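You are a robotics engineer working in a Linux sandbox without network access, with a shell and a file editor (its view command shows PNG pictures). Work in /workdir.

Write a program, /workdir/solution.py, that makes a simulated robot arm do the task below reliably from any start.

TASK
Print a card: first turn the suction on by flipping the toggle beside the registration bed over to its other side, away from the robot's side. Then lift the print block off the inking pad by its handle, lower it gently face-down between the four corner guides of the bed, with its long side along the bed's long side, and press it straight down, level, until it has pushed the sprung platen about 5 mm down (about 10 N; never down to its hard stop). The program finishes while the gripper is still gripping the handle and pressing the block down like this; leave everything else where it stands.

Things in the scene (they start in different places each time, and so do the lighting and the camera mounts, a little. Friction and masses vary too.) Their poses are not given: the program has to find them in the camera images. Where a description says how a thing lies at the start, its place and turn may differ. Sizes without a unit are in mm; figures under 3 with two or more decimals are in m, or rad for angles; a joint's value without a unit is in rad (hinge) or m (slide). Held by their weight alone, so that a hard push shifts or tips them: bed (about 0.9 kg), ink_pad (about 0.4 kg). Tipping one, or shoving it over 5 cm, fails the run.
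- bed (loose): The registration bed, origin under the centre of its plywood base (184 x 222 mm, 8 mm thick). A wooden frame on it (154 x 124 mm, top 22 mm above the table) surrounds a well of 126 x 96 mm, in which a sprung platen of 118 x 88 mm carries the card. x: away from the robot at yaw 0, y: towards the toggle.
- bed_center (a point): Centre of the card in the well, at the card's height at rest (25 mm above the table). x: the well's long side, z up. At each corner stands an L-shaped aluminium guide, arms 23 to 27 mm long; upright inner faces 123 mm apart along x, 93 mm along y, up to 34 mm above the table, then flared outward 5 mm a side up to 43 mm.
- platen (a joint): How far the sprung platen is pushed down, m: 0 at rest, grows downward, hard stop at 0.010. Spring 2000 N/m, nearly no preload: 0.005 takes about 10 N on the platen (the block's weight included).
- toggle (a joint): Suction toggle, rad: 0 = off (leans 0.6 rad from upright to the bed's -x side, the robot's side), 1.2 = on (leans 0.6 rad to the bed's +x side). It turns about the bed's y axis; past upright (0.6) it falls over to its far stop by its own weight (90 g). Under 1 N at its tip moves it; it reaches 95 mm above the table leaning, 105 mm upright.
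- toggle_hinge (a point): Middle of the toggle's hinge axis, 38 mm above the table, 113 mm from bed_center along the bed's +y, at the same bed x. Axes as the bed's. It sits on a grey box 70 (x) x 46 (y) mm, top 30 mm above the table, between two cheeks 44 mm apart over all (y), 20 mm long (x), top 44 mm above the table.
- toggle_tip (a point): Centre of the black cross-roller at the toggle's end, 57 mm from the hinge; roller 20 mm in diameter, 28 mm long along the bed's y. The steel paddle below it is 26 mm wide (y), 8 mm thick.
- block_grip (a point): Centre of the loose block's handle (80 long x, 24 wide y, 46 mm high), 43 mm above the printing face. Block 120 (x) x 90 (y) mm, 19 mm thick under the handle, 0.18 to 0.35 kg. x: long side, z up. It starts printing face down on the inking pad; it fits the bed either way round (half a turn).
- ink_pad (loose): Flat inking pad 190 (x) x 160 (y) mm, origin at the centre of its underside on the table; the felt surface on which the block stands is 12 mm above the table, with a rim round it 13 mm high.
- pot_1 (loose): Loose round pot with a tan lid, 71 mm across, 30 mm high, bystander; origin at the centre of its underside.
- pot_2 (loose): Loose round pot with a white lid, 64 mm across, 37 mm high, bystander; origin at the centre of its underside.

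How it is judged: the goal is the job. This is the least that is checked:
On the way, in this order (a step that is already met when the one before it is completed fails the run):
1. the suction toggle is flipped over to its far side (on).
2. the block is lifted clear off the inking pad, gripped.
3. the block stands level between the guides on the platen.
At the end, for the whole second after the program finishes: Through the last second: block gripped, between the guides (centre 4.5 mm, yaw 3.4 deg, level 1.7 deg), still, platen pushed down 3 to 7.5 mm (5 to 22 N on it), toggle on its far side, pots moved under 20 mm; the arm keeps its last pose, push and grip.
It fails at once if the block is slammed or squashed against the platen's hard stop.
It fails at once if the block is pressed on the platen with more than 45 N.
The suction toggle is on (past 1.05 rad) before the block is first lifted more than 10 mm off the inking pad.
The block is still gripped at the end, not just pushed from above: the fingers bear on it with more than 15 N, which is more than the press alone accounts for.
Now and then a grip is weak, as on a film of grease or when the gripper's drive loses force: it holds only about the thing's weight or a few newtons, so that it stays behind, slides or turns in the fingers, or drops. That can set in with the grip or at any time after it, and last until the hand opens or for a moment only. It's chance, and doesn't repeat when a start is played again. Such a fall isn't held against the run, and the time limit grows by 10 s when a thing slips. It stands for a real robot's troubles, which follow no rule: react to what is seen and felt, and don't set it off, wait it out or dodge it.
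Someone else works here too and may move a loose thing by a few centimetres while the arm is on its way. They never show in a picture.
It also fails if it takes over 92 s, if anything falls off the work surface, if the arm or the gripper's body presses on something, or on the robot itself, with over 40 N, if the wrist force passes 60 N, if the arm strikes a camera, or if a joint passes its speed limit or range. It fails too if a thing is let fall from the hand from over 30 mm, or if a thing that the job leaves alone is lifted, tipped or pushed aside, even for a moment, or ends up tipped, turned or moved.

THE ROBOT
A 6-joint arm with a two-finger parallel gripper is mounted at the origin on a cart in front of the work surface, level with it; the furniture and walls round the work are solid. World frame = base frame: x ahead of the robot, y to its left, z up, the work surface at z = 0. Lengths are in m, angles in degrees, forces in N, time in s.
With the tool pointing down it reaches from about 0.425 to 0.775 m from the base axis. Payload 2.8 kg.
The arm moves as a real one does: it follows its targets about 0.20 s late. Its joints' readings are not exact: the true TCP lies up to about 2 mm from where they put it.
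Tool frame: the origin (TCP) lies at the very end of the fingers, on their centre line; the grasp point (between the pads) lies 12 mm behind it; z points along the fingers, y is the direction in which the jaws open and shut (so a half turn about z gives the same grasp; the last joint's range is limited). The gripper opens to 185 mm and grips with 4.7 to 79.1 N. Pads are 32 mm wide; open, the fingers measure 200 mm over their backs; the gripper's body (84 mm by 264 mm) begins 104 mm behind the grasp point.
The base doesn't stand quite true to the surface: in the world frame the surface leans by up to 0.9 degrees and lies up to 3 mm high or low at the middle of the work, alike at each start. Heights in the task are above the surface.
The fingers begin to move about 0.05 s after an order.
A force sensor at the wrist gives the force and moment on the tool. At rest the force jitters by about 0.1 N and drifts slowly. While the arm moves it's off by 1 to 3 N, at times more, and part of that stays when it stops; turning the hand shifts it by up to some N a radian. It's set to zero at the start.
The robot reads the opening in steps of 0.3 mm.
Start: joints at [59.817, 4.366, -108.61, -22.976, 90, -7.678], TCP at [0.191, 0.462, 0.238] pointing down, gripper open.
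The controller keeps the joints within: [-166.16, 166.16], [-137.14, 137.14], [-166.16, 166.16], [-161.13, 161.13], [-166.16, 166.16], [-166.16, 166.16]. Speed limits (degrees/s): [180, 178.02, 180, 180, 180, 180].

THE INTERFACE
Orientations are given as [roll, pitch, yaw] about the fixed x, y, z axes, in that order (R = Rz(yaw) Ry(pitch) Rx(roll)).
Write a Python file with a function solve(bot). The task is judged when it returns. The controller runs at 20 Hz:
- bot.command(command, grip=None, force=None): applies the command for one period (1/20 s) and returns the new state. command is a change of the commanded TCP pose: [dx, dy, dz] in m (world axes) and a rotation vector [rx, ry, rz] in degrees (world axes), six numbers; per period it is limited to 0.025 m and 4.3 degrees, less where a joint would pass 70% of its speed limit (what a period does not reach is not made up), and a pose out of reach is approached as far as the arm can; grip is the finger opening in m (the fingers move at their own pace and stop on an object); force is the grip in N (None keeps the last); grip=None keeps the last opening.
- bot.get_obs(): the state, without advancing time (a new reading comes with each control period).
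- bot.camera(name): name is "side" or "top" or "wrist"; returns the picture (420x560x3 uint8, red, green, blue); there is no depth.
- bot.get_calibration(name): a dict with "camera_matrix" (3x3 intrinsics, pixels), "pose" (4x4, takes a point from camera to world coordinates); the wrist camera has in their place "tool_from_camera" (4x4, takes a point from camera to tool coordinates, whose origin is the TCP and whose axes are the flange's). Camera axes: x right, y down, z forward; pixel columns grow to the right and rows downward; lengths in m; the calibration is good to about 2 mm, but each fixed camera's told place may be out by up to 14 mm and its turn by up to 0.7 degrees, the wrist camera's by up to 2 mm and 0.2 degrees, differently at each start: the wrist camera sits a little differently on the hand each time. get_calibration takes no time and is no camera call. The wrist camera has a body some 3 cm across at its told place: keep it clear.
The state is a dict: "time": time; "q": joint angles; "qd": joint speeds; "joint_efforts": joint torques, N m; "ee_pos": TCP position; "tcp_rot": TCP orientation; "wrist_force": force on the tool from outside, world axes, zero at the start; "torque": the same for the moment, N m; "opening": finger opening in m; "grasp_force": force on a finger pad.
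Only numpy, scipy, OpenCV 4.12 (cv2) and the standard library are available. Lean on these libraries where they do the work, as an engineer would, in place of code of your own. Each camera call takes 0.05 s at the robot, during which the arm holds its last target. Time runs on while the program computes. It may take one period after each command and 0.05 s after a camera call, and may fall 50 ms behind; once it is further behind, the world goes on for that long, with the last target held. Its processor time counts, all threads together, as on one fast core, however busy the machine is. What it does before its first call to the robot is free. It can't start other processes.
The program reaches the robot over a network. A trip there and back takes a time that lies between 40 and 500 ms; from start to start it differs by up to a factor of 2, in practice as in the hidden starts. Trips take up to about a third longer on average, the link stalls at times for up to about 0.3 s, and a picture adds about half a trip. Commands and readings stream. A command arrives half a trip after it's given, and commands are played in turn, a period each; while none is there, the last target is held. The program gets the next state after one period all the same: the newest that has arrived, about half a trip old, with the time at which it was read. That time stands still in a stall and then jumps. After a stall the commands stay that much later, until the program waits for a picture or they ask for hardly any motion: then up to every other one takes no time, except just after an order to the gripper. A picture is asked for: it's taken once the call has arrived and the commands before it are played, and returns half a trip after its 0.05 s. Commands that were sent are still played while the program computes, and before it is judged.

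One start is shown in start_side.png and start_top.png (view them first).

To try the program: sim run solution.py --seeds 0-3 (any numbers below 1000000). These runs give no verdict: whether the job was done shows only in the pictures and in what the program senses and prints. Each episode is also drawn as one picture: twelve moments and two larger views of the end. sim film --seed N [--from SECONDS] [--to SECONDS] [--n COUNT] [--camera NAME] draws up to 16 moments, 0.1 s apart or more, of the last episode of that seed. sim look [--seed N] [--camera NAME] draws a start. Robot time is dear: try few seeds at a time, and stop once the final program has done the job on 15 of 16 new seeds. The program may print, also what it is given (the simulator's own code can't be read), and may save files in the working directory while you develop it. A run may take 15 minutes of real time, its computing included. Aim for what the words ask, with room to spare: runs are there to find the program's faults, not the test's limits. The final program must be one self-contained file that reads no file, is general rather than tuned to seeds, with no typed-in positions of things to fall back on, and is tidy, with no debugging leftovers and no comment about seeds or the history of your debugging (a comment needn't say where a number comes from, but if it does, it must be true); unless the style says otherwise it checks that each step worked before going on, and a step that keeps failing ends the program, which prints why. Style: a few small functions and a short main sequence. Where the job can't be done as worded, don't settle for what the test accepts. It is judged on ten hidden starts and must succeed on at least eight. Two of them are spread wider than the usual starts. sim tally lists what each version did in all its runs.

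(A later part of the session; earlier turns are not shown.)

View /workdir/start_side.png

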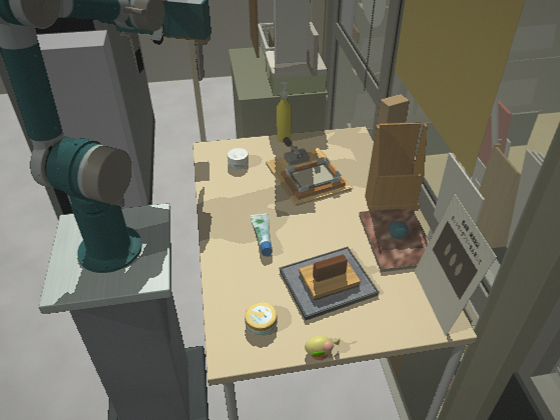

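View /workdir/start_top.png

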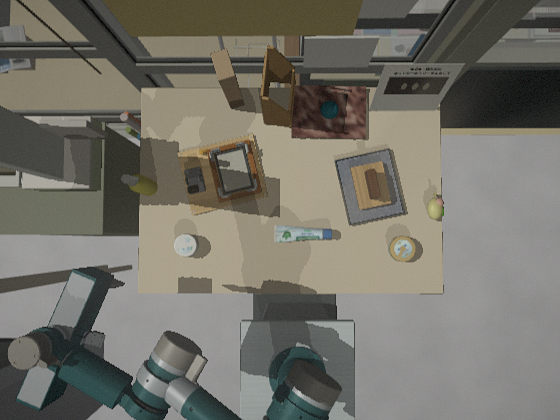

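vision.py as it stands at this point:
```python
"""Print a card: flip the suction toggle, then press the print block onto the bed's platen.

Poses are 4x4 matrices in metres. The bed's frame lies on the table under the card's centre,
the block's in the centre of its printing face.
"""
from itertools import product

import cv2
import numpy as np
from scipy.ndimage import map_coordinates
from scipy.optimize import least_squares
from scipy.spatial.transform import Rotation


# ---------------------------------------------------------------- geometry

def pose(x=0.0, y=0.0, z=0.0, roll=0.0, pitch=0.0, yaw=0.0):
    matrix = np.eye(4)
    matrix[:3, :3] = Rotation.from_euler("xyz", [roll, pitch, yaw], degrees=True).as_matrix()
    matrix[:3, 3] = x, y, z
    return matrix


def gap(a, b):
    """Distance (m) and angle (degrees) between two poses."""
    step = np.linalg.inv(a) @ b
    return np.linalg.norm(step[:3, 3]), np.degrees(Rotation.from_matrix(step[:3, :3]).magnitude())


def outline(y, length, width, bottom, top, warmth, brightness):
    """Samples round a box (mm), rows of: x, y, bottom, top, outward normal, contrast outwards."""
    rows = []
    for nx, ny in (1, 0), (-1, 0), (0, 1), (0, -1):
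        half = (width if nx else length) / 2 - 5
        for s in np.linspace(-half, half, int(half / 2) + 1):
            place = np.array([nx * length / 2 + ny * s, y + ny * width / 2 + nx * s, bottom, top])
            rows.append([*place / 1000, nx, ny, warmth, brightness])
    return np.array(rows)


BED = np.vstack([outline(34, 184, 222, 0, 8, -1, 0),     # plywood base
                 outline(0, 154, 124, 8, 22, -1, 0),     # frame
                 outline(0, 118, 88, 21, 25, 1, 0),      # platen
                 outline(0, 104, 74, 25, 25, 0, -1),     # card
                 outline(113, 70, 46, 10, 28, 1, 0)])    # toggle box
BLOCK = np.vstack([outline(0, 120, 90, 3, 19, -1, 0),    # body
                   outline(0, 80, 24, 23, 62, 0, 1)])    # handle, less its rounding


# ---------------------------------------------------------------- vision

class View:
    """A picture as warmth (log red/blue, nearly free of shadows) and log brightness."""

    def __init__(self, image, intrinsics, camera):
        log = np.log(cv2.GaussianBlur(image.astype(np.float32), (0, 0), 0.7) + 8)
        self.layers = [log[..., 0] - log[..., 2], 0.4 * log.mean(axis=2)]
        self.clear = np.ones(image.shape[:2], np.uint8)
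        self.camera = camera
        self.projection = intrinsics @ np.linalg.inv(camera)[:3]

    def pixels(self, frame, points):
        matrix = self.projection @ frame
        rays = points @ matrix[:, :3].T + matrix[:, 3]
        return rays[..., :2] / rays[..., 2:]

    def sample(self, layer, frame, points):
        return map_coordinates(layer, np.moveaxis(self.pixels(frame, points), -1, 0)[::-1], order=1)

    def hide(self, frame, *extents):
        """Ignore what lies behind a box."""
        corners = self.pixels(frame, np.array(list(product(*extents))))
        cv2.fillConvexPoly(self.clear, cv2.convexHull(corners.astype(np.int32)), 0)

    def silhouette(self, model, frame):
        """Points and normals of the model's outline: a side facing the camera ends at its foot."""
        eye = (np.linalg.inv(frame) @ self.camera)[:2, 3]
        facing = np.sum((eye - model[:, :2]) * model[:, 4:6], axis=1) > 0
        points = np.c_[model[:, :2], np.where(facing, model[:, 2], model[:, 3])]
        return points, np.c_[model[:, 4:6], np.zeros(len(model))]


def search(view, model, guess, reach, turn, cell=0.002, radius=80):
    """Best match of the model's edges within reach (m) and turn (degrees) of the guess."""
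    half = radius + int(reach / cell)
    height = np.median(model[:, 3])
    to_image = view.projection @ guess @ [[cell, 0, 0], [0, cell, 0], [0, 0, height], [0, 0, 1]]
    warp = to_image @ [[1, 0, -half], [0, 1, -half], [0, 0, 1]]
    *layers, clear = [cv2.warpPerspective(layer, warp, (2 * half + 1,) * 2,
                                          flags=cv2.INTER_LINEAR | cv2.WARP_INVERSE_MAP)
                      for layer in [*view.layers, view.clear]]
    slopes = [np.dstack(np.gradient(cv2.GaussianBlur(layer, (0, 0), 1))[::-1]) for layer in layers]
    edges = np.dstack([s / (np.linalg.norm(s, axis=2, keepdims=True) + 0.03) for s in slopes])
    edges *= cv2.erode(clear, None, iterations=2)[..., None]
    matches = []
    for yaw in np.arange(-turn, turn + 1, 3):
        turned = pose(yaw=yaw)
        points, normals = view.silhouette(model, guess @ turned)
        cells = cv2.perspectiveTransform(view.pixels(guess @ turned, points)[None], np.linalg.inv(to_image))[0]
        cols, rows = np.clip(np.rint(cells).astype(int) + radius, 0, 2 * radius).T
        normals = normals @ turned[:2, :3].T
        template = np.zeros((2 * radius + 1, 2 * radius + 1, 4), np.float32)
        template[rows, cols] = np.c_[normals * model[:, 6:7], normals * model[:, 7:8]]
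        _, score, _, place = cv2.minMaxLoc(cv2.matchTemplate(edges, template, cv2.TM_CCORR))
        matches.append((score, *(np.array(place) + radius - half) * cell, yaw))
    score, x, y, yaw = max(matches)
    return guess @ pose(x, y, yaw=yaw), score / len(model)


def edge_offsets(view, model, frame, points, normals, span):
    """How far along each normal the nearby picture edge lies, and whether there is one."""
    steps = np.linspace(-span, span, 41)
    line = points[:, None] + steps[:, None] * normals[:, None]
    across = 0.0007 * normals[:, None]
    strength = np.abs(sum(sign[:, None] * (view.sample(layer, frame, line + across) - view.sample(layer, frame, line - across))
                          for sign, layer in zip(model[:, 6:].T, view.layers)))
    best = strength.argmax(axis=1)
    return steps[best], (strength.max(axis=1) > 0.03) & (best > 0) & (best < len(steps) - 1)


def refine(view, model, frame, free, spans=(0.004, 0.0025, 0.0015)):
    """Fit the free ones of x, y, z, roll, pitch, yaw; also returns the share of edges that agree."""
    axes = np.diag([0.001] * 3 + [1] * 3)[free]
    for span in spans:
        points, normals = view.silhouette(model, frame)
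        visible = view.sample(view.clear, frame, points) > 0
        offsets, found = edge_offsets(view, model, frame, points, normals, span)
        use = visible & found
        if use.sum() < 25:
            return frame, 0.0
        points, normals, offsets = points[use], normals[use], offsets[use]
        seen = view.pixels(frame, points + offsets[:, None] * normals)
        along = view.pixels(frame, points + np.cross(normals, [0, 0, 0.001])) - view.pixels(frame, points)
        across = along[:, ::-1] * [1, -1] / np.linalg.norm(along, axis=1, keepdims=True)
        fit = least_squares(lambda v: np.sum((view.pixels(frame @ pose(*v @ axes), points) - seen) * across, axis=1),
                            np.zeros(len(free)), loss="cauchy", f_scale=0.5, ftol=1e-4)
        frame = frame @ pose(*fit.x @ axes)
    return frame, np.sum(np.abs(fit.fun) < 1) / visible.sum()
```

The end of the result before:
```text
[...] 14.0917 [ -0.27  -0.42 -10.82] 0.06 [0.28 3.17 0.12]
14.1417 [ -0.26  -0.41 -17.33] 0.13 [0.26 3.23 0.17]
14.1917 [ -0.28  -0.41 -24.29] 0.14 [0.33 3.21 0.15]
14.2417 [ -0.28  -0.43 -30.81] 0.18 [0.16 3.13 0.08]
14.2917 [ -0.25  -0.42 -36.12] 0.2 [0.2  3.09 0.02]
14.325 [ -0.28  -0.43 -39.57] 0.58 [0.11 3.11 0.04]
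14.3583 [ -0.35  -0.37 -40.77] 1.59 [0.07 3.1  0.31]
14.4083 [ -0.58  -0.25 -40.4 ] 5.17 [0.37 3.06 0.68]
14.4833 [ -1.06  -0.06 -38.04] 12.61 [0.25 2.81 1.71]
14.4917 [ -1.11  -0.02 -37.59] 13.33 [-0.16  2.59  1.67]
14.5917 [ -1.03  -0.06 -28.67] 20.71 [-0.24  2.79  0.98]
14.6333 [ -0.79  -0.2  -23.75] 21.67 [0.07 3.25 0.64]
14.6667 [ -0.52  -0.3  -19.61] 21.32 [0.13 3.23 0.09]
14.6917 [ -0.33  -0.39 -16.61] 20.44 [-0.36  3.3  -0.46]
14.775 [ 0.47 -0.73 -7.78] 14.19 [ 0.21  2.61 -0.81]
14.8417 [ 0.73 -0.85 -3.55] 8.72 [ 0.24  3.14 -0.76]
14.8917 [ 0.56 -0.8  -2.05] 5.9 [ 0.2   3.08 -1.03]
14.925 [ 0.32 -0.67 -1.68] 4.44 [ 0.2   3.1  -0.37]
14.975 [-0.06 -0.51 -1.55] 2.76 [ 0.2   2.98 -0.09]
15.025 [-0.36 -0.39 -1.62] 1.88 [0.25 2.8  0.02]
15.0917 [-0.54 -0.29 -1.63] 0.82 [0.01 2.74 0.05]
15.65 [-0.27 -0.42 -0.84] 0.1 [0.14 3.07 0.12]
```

```bash
cd /workdir; python3 - <<'E'
s=open('vision.py').read()
s=s.replace("outline(0, 118, 88, 21, 25, 1, 0), ","outline(0, 118, 88, 19, 25, 1, 0), ").replace("104, 74, 25","106, 76, 25").replace("113, 70, 46, 10, 28, 1, 0)])    # toggle box","113, 69, 45, 11, 27, 1, 0)])    # toggle box, less its rounding")
s=s.replace("0, 80, 24, 23, 62","0, 79, 23, 23, 61").replace("0, 120, 90, 3, 19","0, 120, 90, 3, 20")
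s=s.replace("cell=0.002, radius=80):","cell=0.002):").replace("    half = radius + int","    radius = int((np.hypot(*model[:, :2].T).max() + 0.02) / cell)\n    half = radius + int")
open('vision.py','w').write(s)
E
cat vision.py - > solution.py <<'E'


def find_bed(view, guess, free):
    bed, agreement = refine(view, BED, search(view, BED, guess, 0.06, 18)[0], free)
    if agreement < 0.45:
        raise Trouble("the bed is not to be seen")
    return bed


def find_block(view, guess):
    """The block's pose; tilted poses and other heights are tried too, as it may have fallen."""
    rough = search(view, BLOCK, level(guess), 0.1, 45)[0]
    block, best = None, 0.55
    for z, roll, pitch in product((rough[2, 3], 0.04), (0, -14, 14), (0, -12, 12)):
        start = level(rough, z) @ pose(roll=roll, pitch=pitch)
        found, agreement = refine(view, BLOCK, search(view, BLOCK, start, 0.02, 6)[0], [0, 1, 2, 3, 4, 5])
        if agreement > best:
            block, best = found, agreement
        if best > 0.8:
            break
    if block is None:
        raise Trouble("the block is not to be seen with its handle up")
    return block if tilt(block) > 4 else refine(view, BLOCK, level(block), [0, 1, 2, 5])[0]


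def toggle_is_on(view, bed):
    """The black roller makes the picture darker at the stop where it lies."""
    patch = np.array(list(product((-0.004, 0, 0.004), (0.105, 0.113, 0.121), (0.085,))))
    off, on = (view.sample(view.layers[1], bed, patch + [x, 0, 0]).mean() for x in (-0.032, 0.032))
    return on < off


# ---------------------------------------------------------------- arm

class Arm:
    def __init__(self, bot):
        self.bot = bot
        self.state = bot.get_obs()
        self.tool = pose(*self.state["ee_pos"], *self.state["tcp_rot"])
        self.held = None    # the block's pose in the tool frame while it is gripped

    def step(self, tool, **gripper):
        turn = Rotation.from_matrix(tool[:3, :3] @ self.tool[:3, :3].T).as_rotvec(degrees=True)
        self.state = self.bot.command(np.r_[tool[:3, 3] - self.tool[:3, 3], turn], **gripper)
        self.tool = tool

    def wait(self, seconds, **gripper):
        """Hold still; returns the mean wrist force."""
        forces = []
        for _ in range(round(seconds * RATE)):
            self.step(self.tool, **gripper)
            forces.append(self.state["wrist_force"])
        return np.mean(forces, axis=0)

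    def is_empty(self):
        return self.state["opening"] < HANDLE_WIDTH - 0.006

    def move(self, goal, speed=0.3):
        """A smooth straight move that stops at a knock or when the block is lost."""
        start, force = self.tool, self.state["wrist_force"]
        distance, angle = gap(start, goal)
        turn = Rotation.from_matrix(goal[:3, :3] @ start[:3, :3].T).as_rotvec()
        count = int(RATE * max(1.6 * distance / speed, angle / 40, np.sqrt(6 * distance), 0.2))
        for share in (1 - np.cos(np.linspace(0, np.pi, count + 1)[1:])) / 2:
            tool = start + share * (goal - start)
            tool[:3, :3] = Rotation.from_rotvec(share * turn).as_matrix() @ start[:3, :3]
            self.step(tool)
            if self.held is not None and self.is_empty():
                raise Trouble("the block slipped out of the fingers")
            if (force - self.state["wrist_force"]) @ (goal - start)[:3, 3] > KNOCK_FORCE * distance:
                self.move(pose(*self.state["ee_pos"] - tool[:3, 3]) @ tool)
                raise Trouble("the hand met something on its way")

    def travel(self, goal, height, speed=0.3):
        """Up to the height, across, and down to the goal."""
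        if gap(self.tool, goal)[0] > 0.01 + abs(goal[2, 3] - self.tool[2, 3]):
            for corner in self.tool, goal:
                self.move(pose(z=max(height - corner[2, 3], 0)) @ corner)
        self.move(goal, speed)

    def look(self):
        """Come to rest and take a wrist picture, with the hand masked out."""
        self.wait(0.4)
        for _ in range(4):
            self.wait(0.3)
            image = self.bot.camera("wrist")
            self.state = self.bot.get_obs()
            if np.abs(self.state["qd"]).max() < 1:
                break
        self.tool = pose(*self.state["ee_pos"], *self.state["tcp_rot"])
        calibration = self.bot.get_calibration("wrist")
        view = View(image, calibration["camera_matrix"], self.tool @ calibration["tool_from_camera"])
        view.hide(self.tool, (-0.045, 0.045), (-0.135, 0.135), (-0.16, -0.114))
        for side in -1, 1:
            finger = side * (self.state["opening"] / 2 + np.array([-0.002, 0.012]))
            view.hide(self.tool, (-0.018, 0.018), finger, (-0.116, 0.002))
        return view


# ---------------------------------------------------------------- steps

def survey(bot):
    """Rough poses of the bed and the block from the top camera, searched over the arm's reach."""
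    calibration = bot.get_calibration("top")
    view = View(bot.camera("top"), calibration["camera_matrix"], calibration["pose"])
    bed, bed_score = search(view, BED, pose(0.6), 0.39, 75, cell=0.003)
    block, block_score = search(view, BLOCK, pose(0.6, 0, PAD_HEIGHT), 0.39, 90, cell=0.003)
    if min(bed_score, block_score) < 0.35:
        raise Trouble("the top camera does not show both the bed and the block")
    return bed, block


def approach(arm, thing, stance, find, tolerance):
    """Take up a stance to the thing and look again, until it is where it was thought to be."""
    for _ in range(5):
        arm.move(stance(thing))
        view = arm.look()
        expected, thing = thing, find(view, thing)
        if np.all(np.less(gap(expected, thing), tolerance)):
            return thing, view
    raise Trouble("a thing's place does not settle")


def switch_on(arm, bed):
    """Push the roller past upright with shut fingers, leaning the wide hand over the bed."""
    def at_toggle(x, z):
        return bed @ pose(x, 0.113, z, roll=22) @ DOWN

    arm.wait(0.05, grip=0.006, force=GRIP_FORCE)
    for pushes_left in 3, 2, 1, 0:
        bed, view = approach(arm, bed, lambda b: b @ pose(-0.05, 0.05, 0.14) @ DOWN,
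                             lambda v, b: find_bed(v, b, [0, 1, 2, 5]), (0.025, 10))
        if toggle_is_on(view, bed):
            return bed
        if pushes_left:
            arm.move(at_toggle(-0.085, 0.125))
            arm.move(at_toggle(-0.085, 0.076))
            arm.move(at_toggle(-0.009, 0.076), speed=0.08)
            arm.move(at_toggle(-0.025, 0.13))
    raise Trouble("the toggle does not go over")


def grip(arm, block):
    """Close on the handle and measure how the block sits in the hand."""
    arm.move(block @ pose(z=0.055) @ GRASP)
    arm.move(block @ GRASP, speed=0.1)
    arm.wait(0.6, grip=0.0, force=GRIP_FORCE)
    view = arm.look()
    block, agreement = refine(view, BLOCK, block, [0, 1, 2, 5])
    if agreement < 0.5 or abs(arm.state["opening"] - HANDLE_WIDTH) > 0.003:
        raise Trouble("the fingers did not close squarely on the handle")
    arm.held = np.linalg.inv(arm.tool) @ block


def check_grip(arm, view):
    expected = arm.tool @ arm.held
    block, agreement = refine(view, BLOCK, expected, [0, 2, 4])
    shift, angle = gap(expected, block)
    if agreement < 0.5 or shift > 0.003 or angle > 2.5 or arm.state["grasp_force"] < GRIP_FORCE / 2:
        raise Trouble("the grip is weak or the block moved in the fingers")


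def carry(arm, bed):
    """Bring the block just above the guides: low, unless the toggle is on the way."""
    def find_past_block(view, guess):
        check_grip(arm, view)
        view.hide(arm.tool @ arm.held, (-0.062, 0.062), (-0.047, 0.047), (0, 0.02))
        return find_bed(view, guess, [0, 1, 5])

    hover = pose(z=0.06) @ np.linalg.inv(arm.held)
    height = 0.145 if (np.linalg.inv(bed) @ arm.tool)[1, 3] > 0.05 else 0.095
    arm.move(pose(z=max(height - arm.tool[2, 3], 0.035)) @ arm.tool)
    check_grip(arm, arm.look())
    arm.travel(bed @ hover, height)
    bed, view = approach(arm, bed, lambda b: b @ hover, find_past_block, (0.002, 1))
    if not toggle_is_on(view, bed):
        raise SuctionOff("the toggle is off again")
    arm.move(bed @ hover)
    return bed


def press(arm, bed):
    """Lower the block between the guides and load the platen's spring in small steps."""
    hanging = arm.wait(0.3)[2]
    arm.move(bed @ pose(z=CARD_HEIGHT + 0.001) @ np.linalg.inv(arm.held), speed=0.03)
    for _ in range(8):
        view = arm.look()
        load = arm.wait(0.15)[2] - hanging
        check_grip(arm, view)
        depth = CARD_HEIGHT - (np.linalg.inv(bed) @ arm.tool @ arm.held)[2, 3]
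        if abs(depth - load / SPRING) > 0.006:
            raise Trouble("the push does not match the platen's spring")
        if abs(load - PRESS_FORCE) < 0.8:
            return load
        arm.move(pose(z=np.clip((load - PRESS_FORCE) / SPRING, -0.004, 0.004)) @ arm.tool, speed=0.015)
    raise Trouble("the push does not settle")


def let_go(arm, rest):
    """Set the block down if it is still held, open and back off; returns where to look for it."""
    if arm.held is not None and not arm.is_empty():
        with suppress(Trouble):
            arm.wait(0.05, force=LIGHT_FORCE)
            arm.travel(rest @ np.linalg.inv(arm.held), 0.17, speed=0.06)
    arm.held = None
    block = level(arm.tool @ np.linalg.inv(GRASP), PAD_HEIGHT)
    block[:2, 3] = arm.state["ee_pos"][:2]
    arm.wait(0.4)
    arm.wait(0.6, grip=OPENING, force=GRIP_FORCE)
    arm.move(pose(z=max(0.145 - arm.tool[2, 3], 0)) @ arm.tool)
    return block


def print_card(arm):
    bed, block = survey(arm.bot)
    arm.move(level(bed, arm.tool[2, 3]) @ pose(-0.08, 0.05) @ DOWN, speed=0.45)
    bed = switch_on(arm, bed)
    rest = block    # a level place to set the block down if a grip goes wrong
    for _ in range(4):
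        try:
            arm.wait(0.05, grip=OPENING)
            block, _ = approach(arm, block, lambda b: level(b, 0.135) @ DOWN, find_block, (0.006, 5))
            rest = rest if tilt(block) > 1 else block
            grip(arm, block)
            if tilt(block) > 1:
                raise Trouble("the block lies askew and has to be stood level first")
            bed = carry(arm, bed)
            rest = bed @ pose(z=CARD_HEIGHT - 0.001)
            return press(arm, bed)
        except Trouble as trouble:
            print(f"Setback: {trouble}.")
            block = let_go(arm, rest)
            if isinstance(trouble, SuctionOff):
                bed = switch_on(arm, bed)
    raise Trouble("four tries with the block all failed")


def solve(bot):
    try:
        print(f"Pressing the block with {print_card(Arm(bot)):.1f} N.")
    except Trouble as trouble:
        print(f"Stopped: {trouble}.")
E
python3 - <<'E'
s=open('solution.py').read()
s=s.replace("from itertools","from contextlib import suppress\nfrom itertools")
s=s.replace('''import Rotation

''','''import Rotation

RATE = 20
PAD_HEIGHT = 0.012
CARD_HEIGHT = 0.025
HANDLE_WIDTH = 0.024
OPENING = 0.08
GRIP_FORCE = 50
LIGHT_FORCE = 12    # lets the block give in the fingers as it is set down
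KNOCK_FORCE = 15
PRESS_FORCE = 10
SPRING = 2000


class Trouble(Exception):
    """A step did not work."""


class SuctionOff(Trouble):
    """The toggle has to be flipped again."""

''',1)
s=s.replace('''def outline(''','''def level(frame, z=None):
    """The pose without its tilt, at height z if one is given."""
    yaw = np.degrees(np.arctan2(frame[1, 0], frame[0, 0]))
    return pose(*frame[:2, 3], frame[2, 3] if z is None else z, yaw=yaw)


def tilt(frame):
    return gap(frame, level(frame))[1]


def outline(''',1)
s=s.replace('''# handle, less its rounding
''','''# handle, less its rounding
DOWN = pose(roll=180)
GRASP = pose(z=0.028) @ DOWN    # the tool in the block's frame
''')
open('solution.py','w').write(s)
E
cat > rec.py <<'E'

# ---- development recorder
import pickle,sys
np.set_printoptions(precision=1,suppress=True,linewidth=200)
def show(T): return np.r_[T[:3,3]*1000,Rotation.from_matrix(T[:3,:3]).as_euler('xyz',degrees=True)]
_solve,_refine=solve,refine
def refine(view,model,frame,free,*a,**k):
    T,q=_refine(view,model,frame,free,*a,**k);d=gap(frame,T)
    print('    ',sys._getframe(1).f_code.co_name,show(T),'q %.2f d %.1f %.1f'%(q,d[0]*1000,d[1]));return T,q
HOOK=None
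class Rec:
    def __init__(s,b):s.b=b;s.shots=[];s.log=[]
    def __getattr__(s,n):return getattr(s.b,n)
    def command(s,c,**k):
        if HOOK:k=HOOK(s,k)
        o=s.b.command(c,**k);s.log.append(o);return o
    def camera(s,n):
        im=s.b.camera(n);o=s.b.get_obs();s.shots.append((n,im,o))
        print('t %.1f'%o['time'],o['ee_pos']*1000,'F',o['wrist_force'],'M(Ncm)',o['torque']*100,'op %.1f g %.0f qd %.1f'%(o['opening']*1000,o['grasp_force'],abs(o['qd']).max()));return im
def solve(bot):
    r=Rec(bot)
    try:_solve(r)
    finally:
        cal={n:bot.get_calibration(n) for n in('top','wrist')}
        f='data/r_%d.pkl'%(cal['top']['pose'][0,3]*1e6);print(f)
        pickle.dump(dict(cal=cal,shots=r.shots,log=r.log),open(f,'wb'))
E
cat solution.py rec.py > dev.py; sim run dev.py --seeds 0
```

```text
seed 0: ran (72.34 s, 2.68 s of it while the program computed)
  peaks (forces smoothed over 0.04 s; joint_speed as a share of its limit): {'wrist_N': 6.38, 'joint_speed': 0.4}
  printed:
    t 0.2 [191.1 461.5 237.7] F [-0.  0. -0.] M(Ncm) [-0.1  0.3 -0.3] op 184.7 g 0 qd 0.1
    t 5.5 [502.2 231.4 141. ] F [ 4.3 -5.9  0.1] M(Ncm) [-20.3 -14.7  -5.9] op 5.9 g 0 qd 0.2
         find_bed [526.7 166.5   0.2   0.    0.  -16.5] q 0.76 d 1.8 1.5
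    t 10.5 [492.7 228.6 139.9] F [ 4.4 -5.7 -0.1] M(Ncm) [-20.4 -15.5  -6.4] op 5.9 g 0 qd 0.1
         find_bed [528.4 166.2   0.6   0.    0.  -18.1] q 0.77 d 1.8 1.4
    t 13.7 [ 579.1 -128.9  135.2] F [ 3.8 -2.8  0.1] M(Ncm) [-10.2 -13.7  -3.5] op 79.9 g 0 qd 0.1
         find_block [ 572.  -129.8   15.2    0.2    0.3   14.8] q 1.00 d 3.5 0.4
         find_block [ 572.1 -129.9   15.     0.     0.    14.8] q 1.00 d 0.2 0.0
    t 15.1 [ 572.1 -129.9  135. ] F [ 3.9 -2.8  0. ] M(Ncm) [-11.5 -13.5  -3.8] op 79.9 g 0 qd 0.2
         find_block [ 572.2 -129.6   15.2    0.3    0.1   14.8] q 0.99 d 0.4 0.3
         find_block [ 572.2 -129.7   15.1    0.     0.    14.8] q 0.99 d 0.2 0.1
    t 18.2 [ 572.  -130.1   43. ] F [ 4.2 -4.2  0.3] M(Ncm) [-42.5 -26.1  -2.9] op 24.0 g 4 qd 0.2
         grip [ 571.9 -130.7   13.6    0.     0.    14.9] q 0.96 d 1.8 0.1
    t 19.8 [ 572.1 -129.7   95. ] F [ 3.8 -2.7  0.1] M(Ncm) [-10.6 -13.3  -3.4] op 0.3 g 0 qd 0.3
         check_grip [ 577.2 -128.9   22.1    0.   -17.4   14.9] q 0.54 d 43.8 17.4
    Setback: the grip is weak or the block moved in the fingers.
    t 22.7 [ 572.3 -129.5  135.2] F [ 3.7 -2.8  0.2] M(Ncm) [-11.  -14.   -3.7] op 79.9 g 0 qd 0.2
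         find_block [ 571.5 -129.    15.3    0.5    0.1   14.8] q 0.99 d 3.4 0.5
         find_block [ 571.6 -129.3   15.4    0.     0.    14.9] q 0.99 d 0.3 0.1
    t 25.8 [ 571.8 -129.5   43.6] F [ 1.7 -2.4  5. ] M(Ncm) [20.  49.  -6.6] op 23.7 g 50 qd 0.2
         grip [ 571.5 -130.1   13.5    0.     0.    15.1] q 0.96 d 2.1 0.1
    t 27.4 [ 571.4 -129.4   94.6] F [ 3.8 -2.6 -2. ] M(Ncm) [-10.1 -14.3  -3. ] op 23.7 g 50 qd 0.2
         check_grip [ 571.4 -129.9   64.9    0.     0.3   15.1] q 0.95 d 0.5 0.3
    t 30.7 [529.1 166.5  90.9] F [ 4.6 -5.9 -1.8] M(Ncm) [-21.3 -15.5  -6.9] op 23.7 g 50 qd 0.2
         check_grip [528.5 166.2  81.9  -0.    9.8 -18.1] q 0.70 d 21.1 9.8
    Setback: the grip is weak or the block moved in the fingers.
    t 39.2 [ 571.8 -128.6  135. ] F [ 3.7 -2.5  0.2] M(Ncm) [-10.1 -13.3  -3.2] op 79.9 g 0 qd 0.1
         find_block [ 572.  -129.2   15.     0.5    0.2   14.8] q 0.99 d 3.1 0.6
         find_block [ 572.1 -129.4   15.     0.     0.    14.9] q 0.97 d 0.3 0.1
    t 42.3 [ 572.5 -129.6   43.6] F [ 1.4 -2.2  6. ] M(Ncm) [28.7 55.8 -6.1] op 23.7 g 50 qd 0.2
         grip [ 571.9 -130.1   13.5    0.     0.    14.9] q 0.96 d 1.7 0.0
    t 43.9 [ 571.9 -129.5   94.2] F [ 3.8 -2.8 -2. ] M(Ncm) [-11.2 -13.8  -2.9] op 23.7 g 50 qd 0.2
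         check_grip [ 571.6 -130.    64.3    0.     0.2   14.9] q 0.93 d 0.4 0.1
    t 47.1 [530.  166.5  91.4] F [ 4.3 -5.7 -1.6] M(Ncm) [-21.8 -15.   -6.5] op 23.7 g 50 qd 0.7
         check_grip [529.4 166.3  81.8   0.    8.9 -18.1] q 0.72 d 20.4 9.0
    Setback: the grip is weak or the block moved in the fingers.
    t 55.7 [ 571.3 -129.1  134.5] F [ 3.9 -2.6  0.3] M(Ncm) [ -9.9 -14.2  -3.6] op 79.9 g 0 qd 0.2
         find_block [ 572.1 -129.4   14.9    0.3   -0.6   14.8] q 1.00 d 3.5 0.7
         find_block [ 572.1 -129.6   15.1    0.     0.    14.8] q 0.99 d 0.2 0.0
    t 58.8 [ 572.5 -129.7   43.6] F [ 1.4 -2.1  6.2] M(Ncm) [27.7 58.9 -6.2] op 23.7 g 50 qd 0.2
         grip [ 571.8 -130.3   13.6    0.     0.    14.9] q 0.96 d 1.6 0.1
    t 60.4 [ 572.  -129.5   94.2] F [ 3.7 -2.6 -2. ] M(Ncm) [-10.2 -13.7  -4.6] op 23.7 g 50 qd 0.1
         check_grip [ 571.7 -130.    64.2    0.1   -0.1   14.9] q 0.95 d 0.5 0.2
    t 63.5 [529.9 166.4  91.3] F [ 4.4 -5.8 -1.9] M(Ncm) [-20.6 -15.2  -6.4] op 23.7 g 50 qd 0.1
         check_grip [528.9 166.3  81.9   0.   10.1 -18.1] q 0.72 d 20.7 10.2
    Setback: the grip is weak or the block moved in the fingers.
    Stopped: four tries with the block all failed.
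    data/r_393534.pkl
seed 0 drawn, picture: /workdir/pics/film_5_0.png
1 run
```

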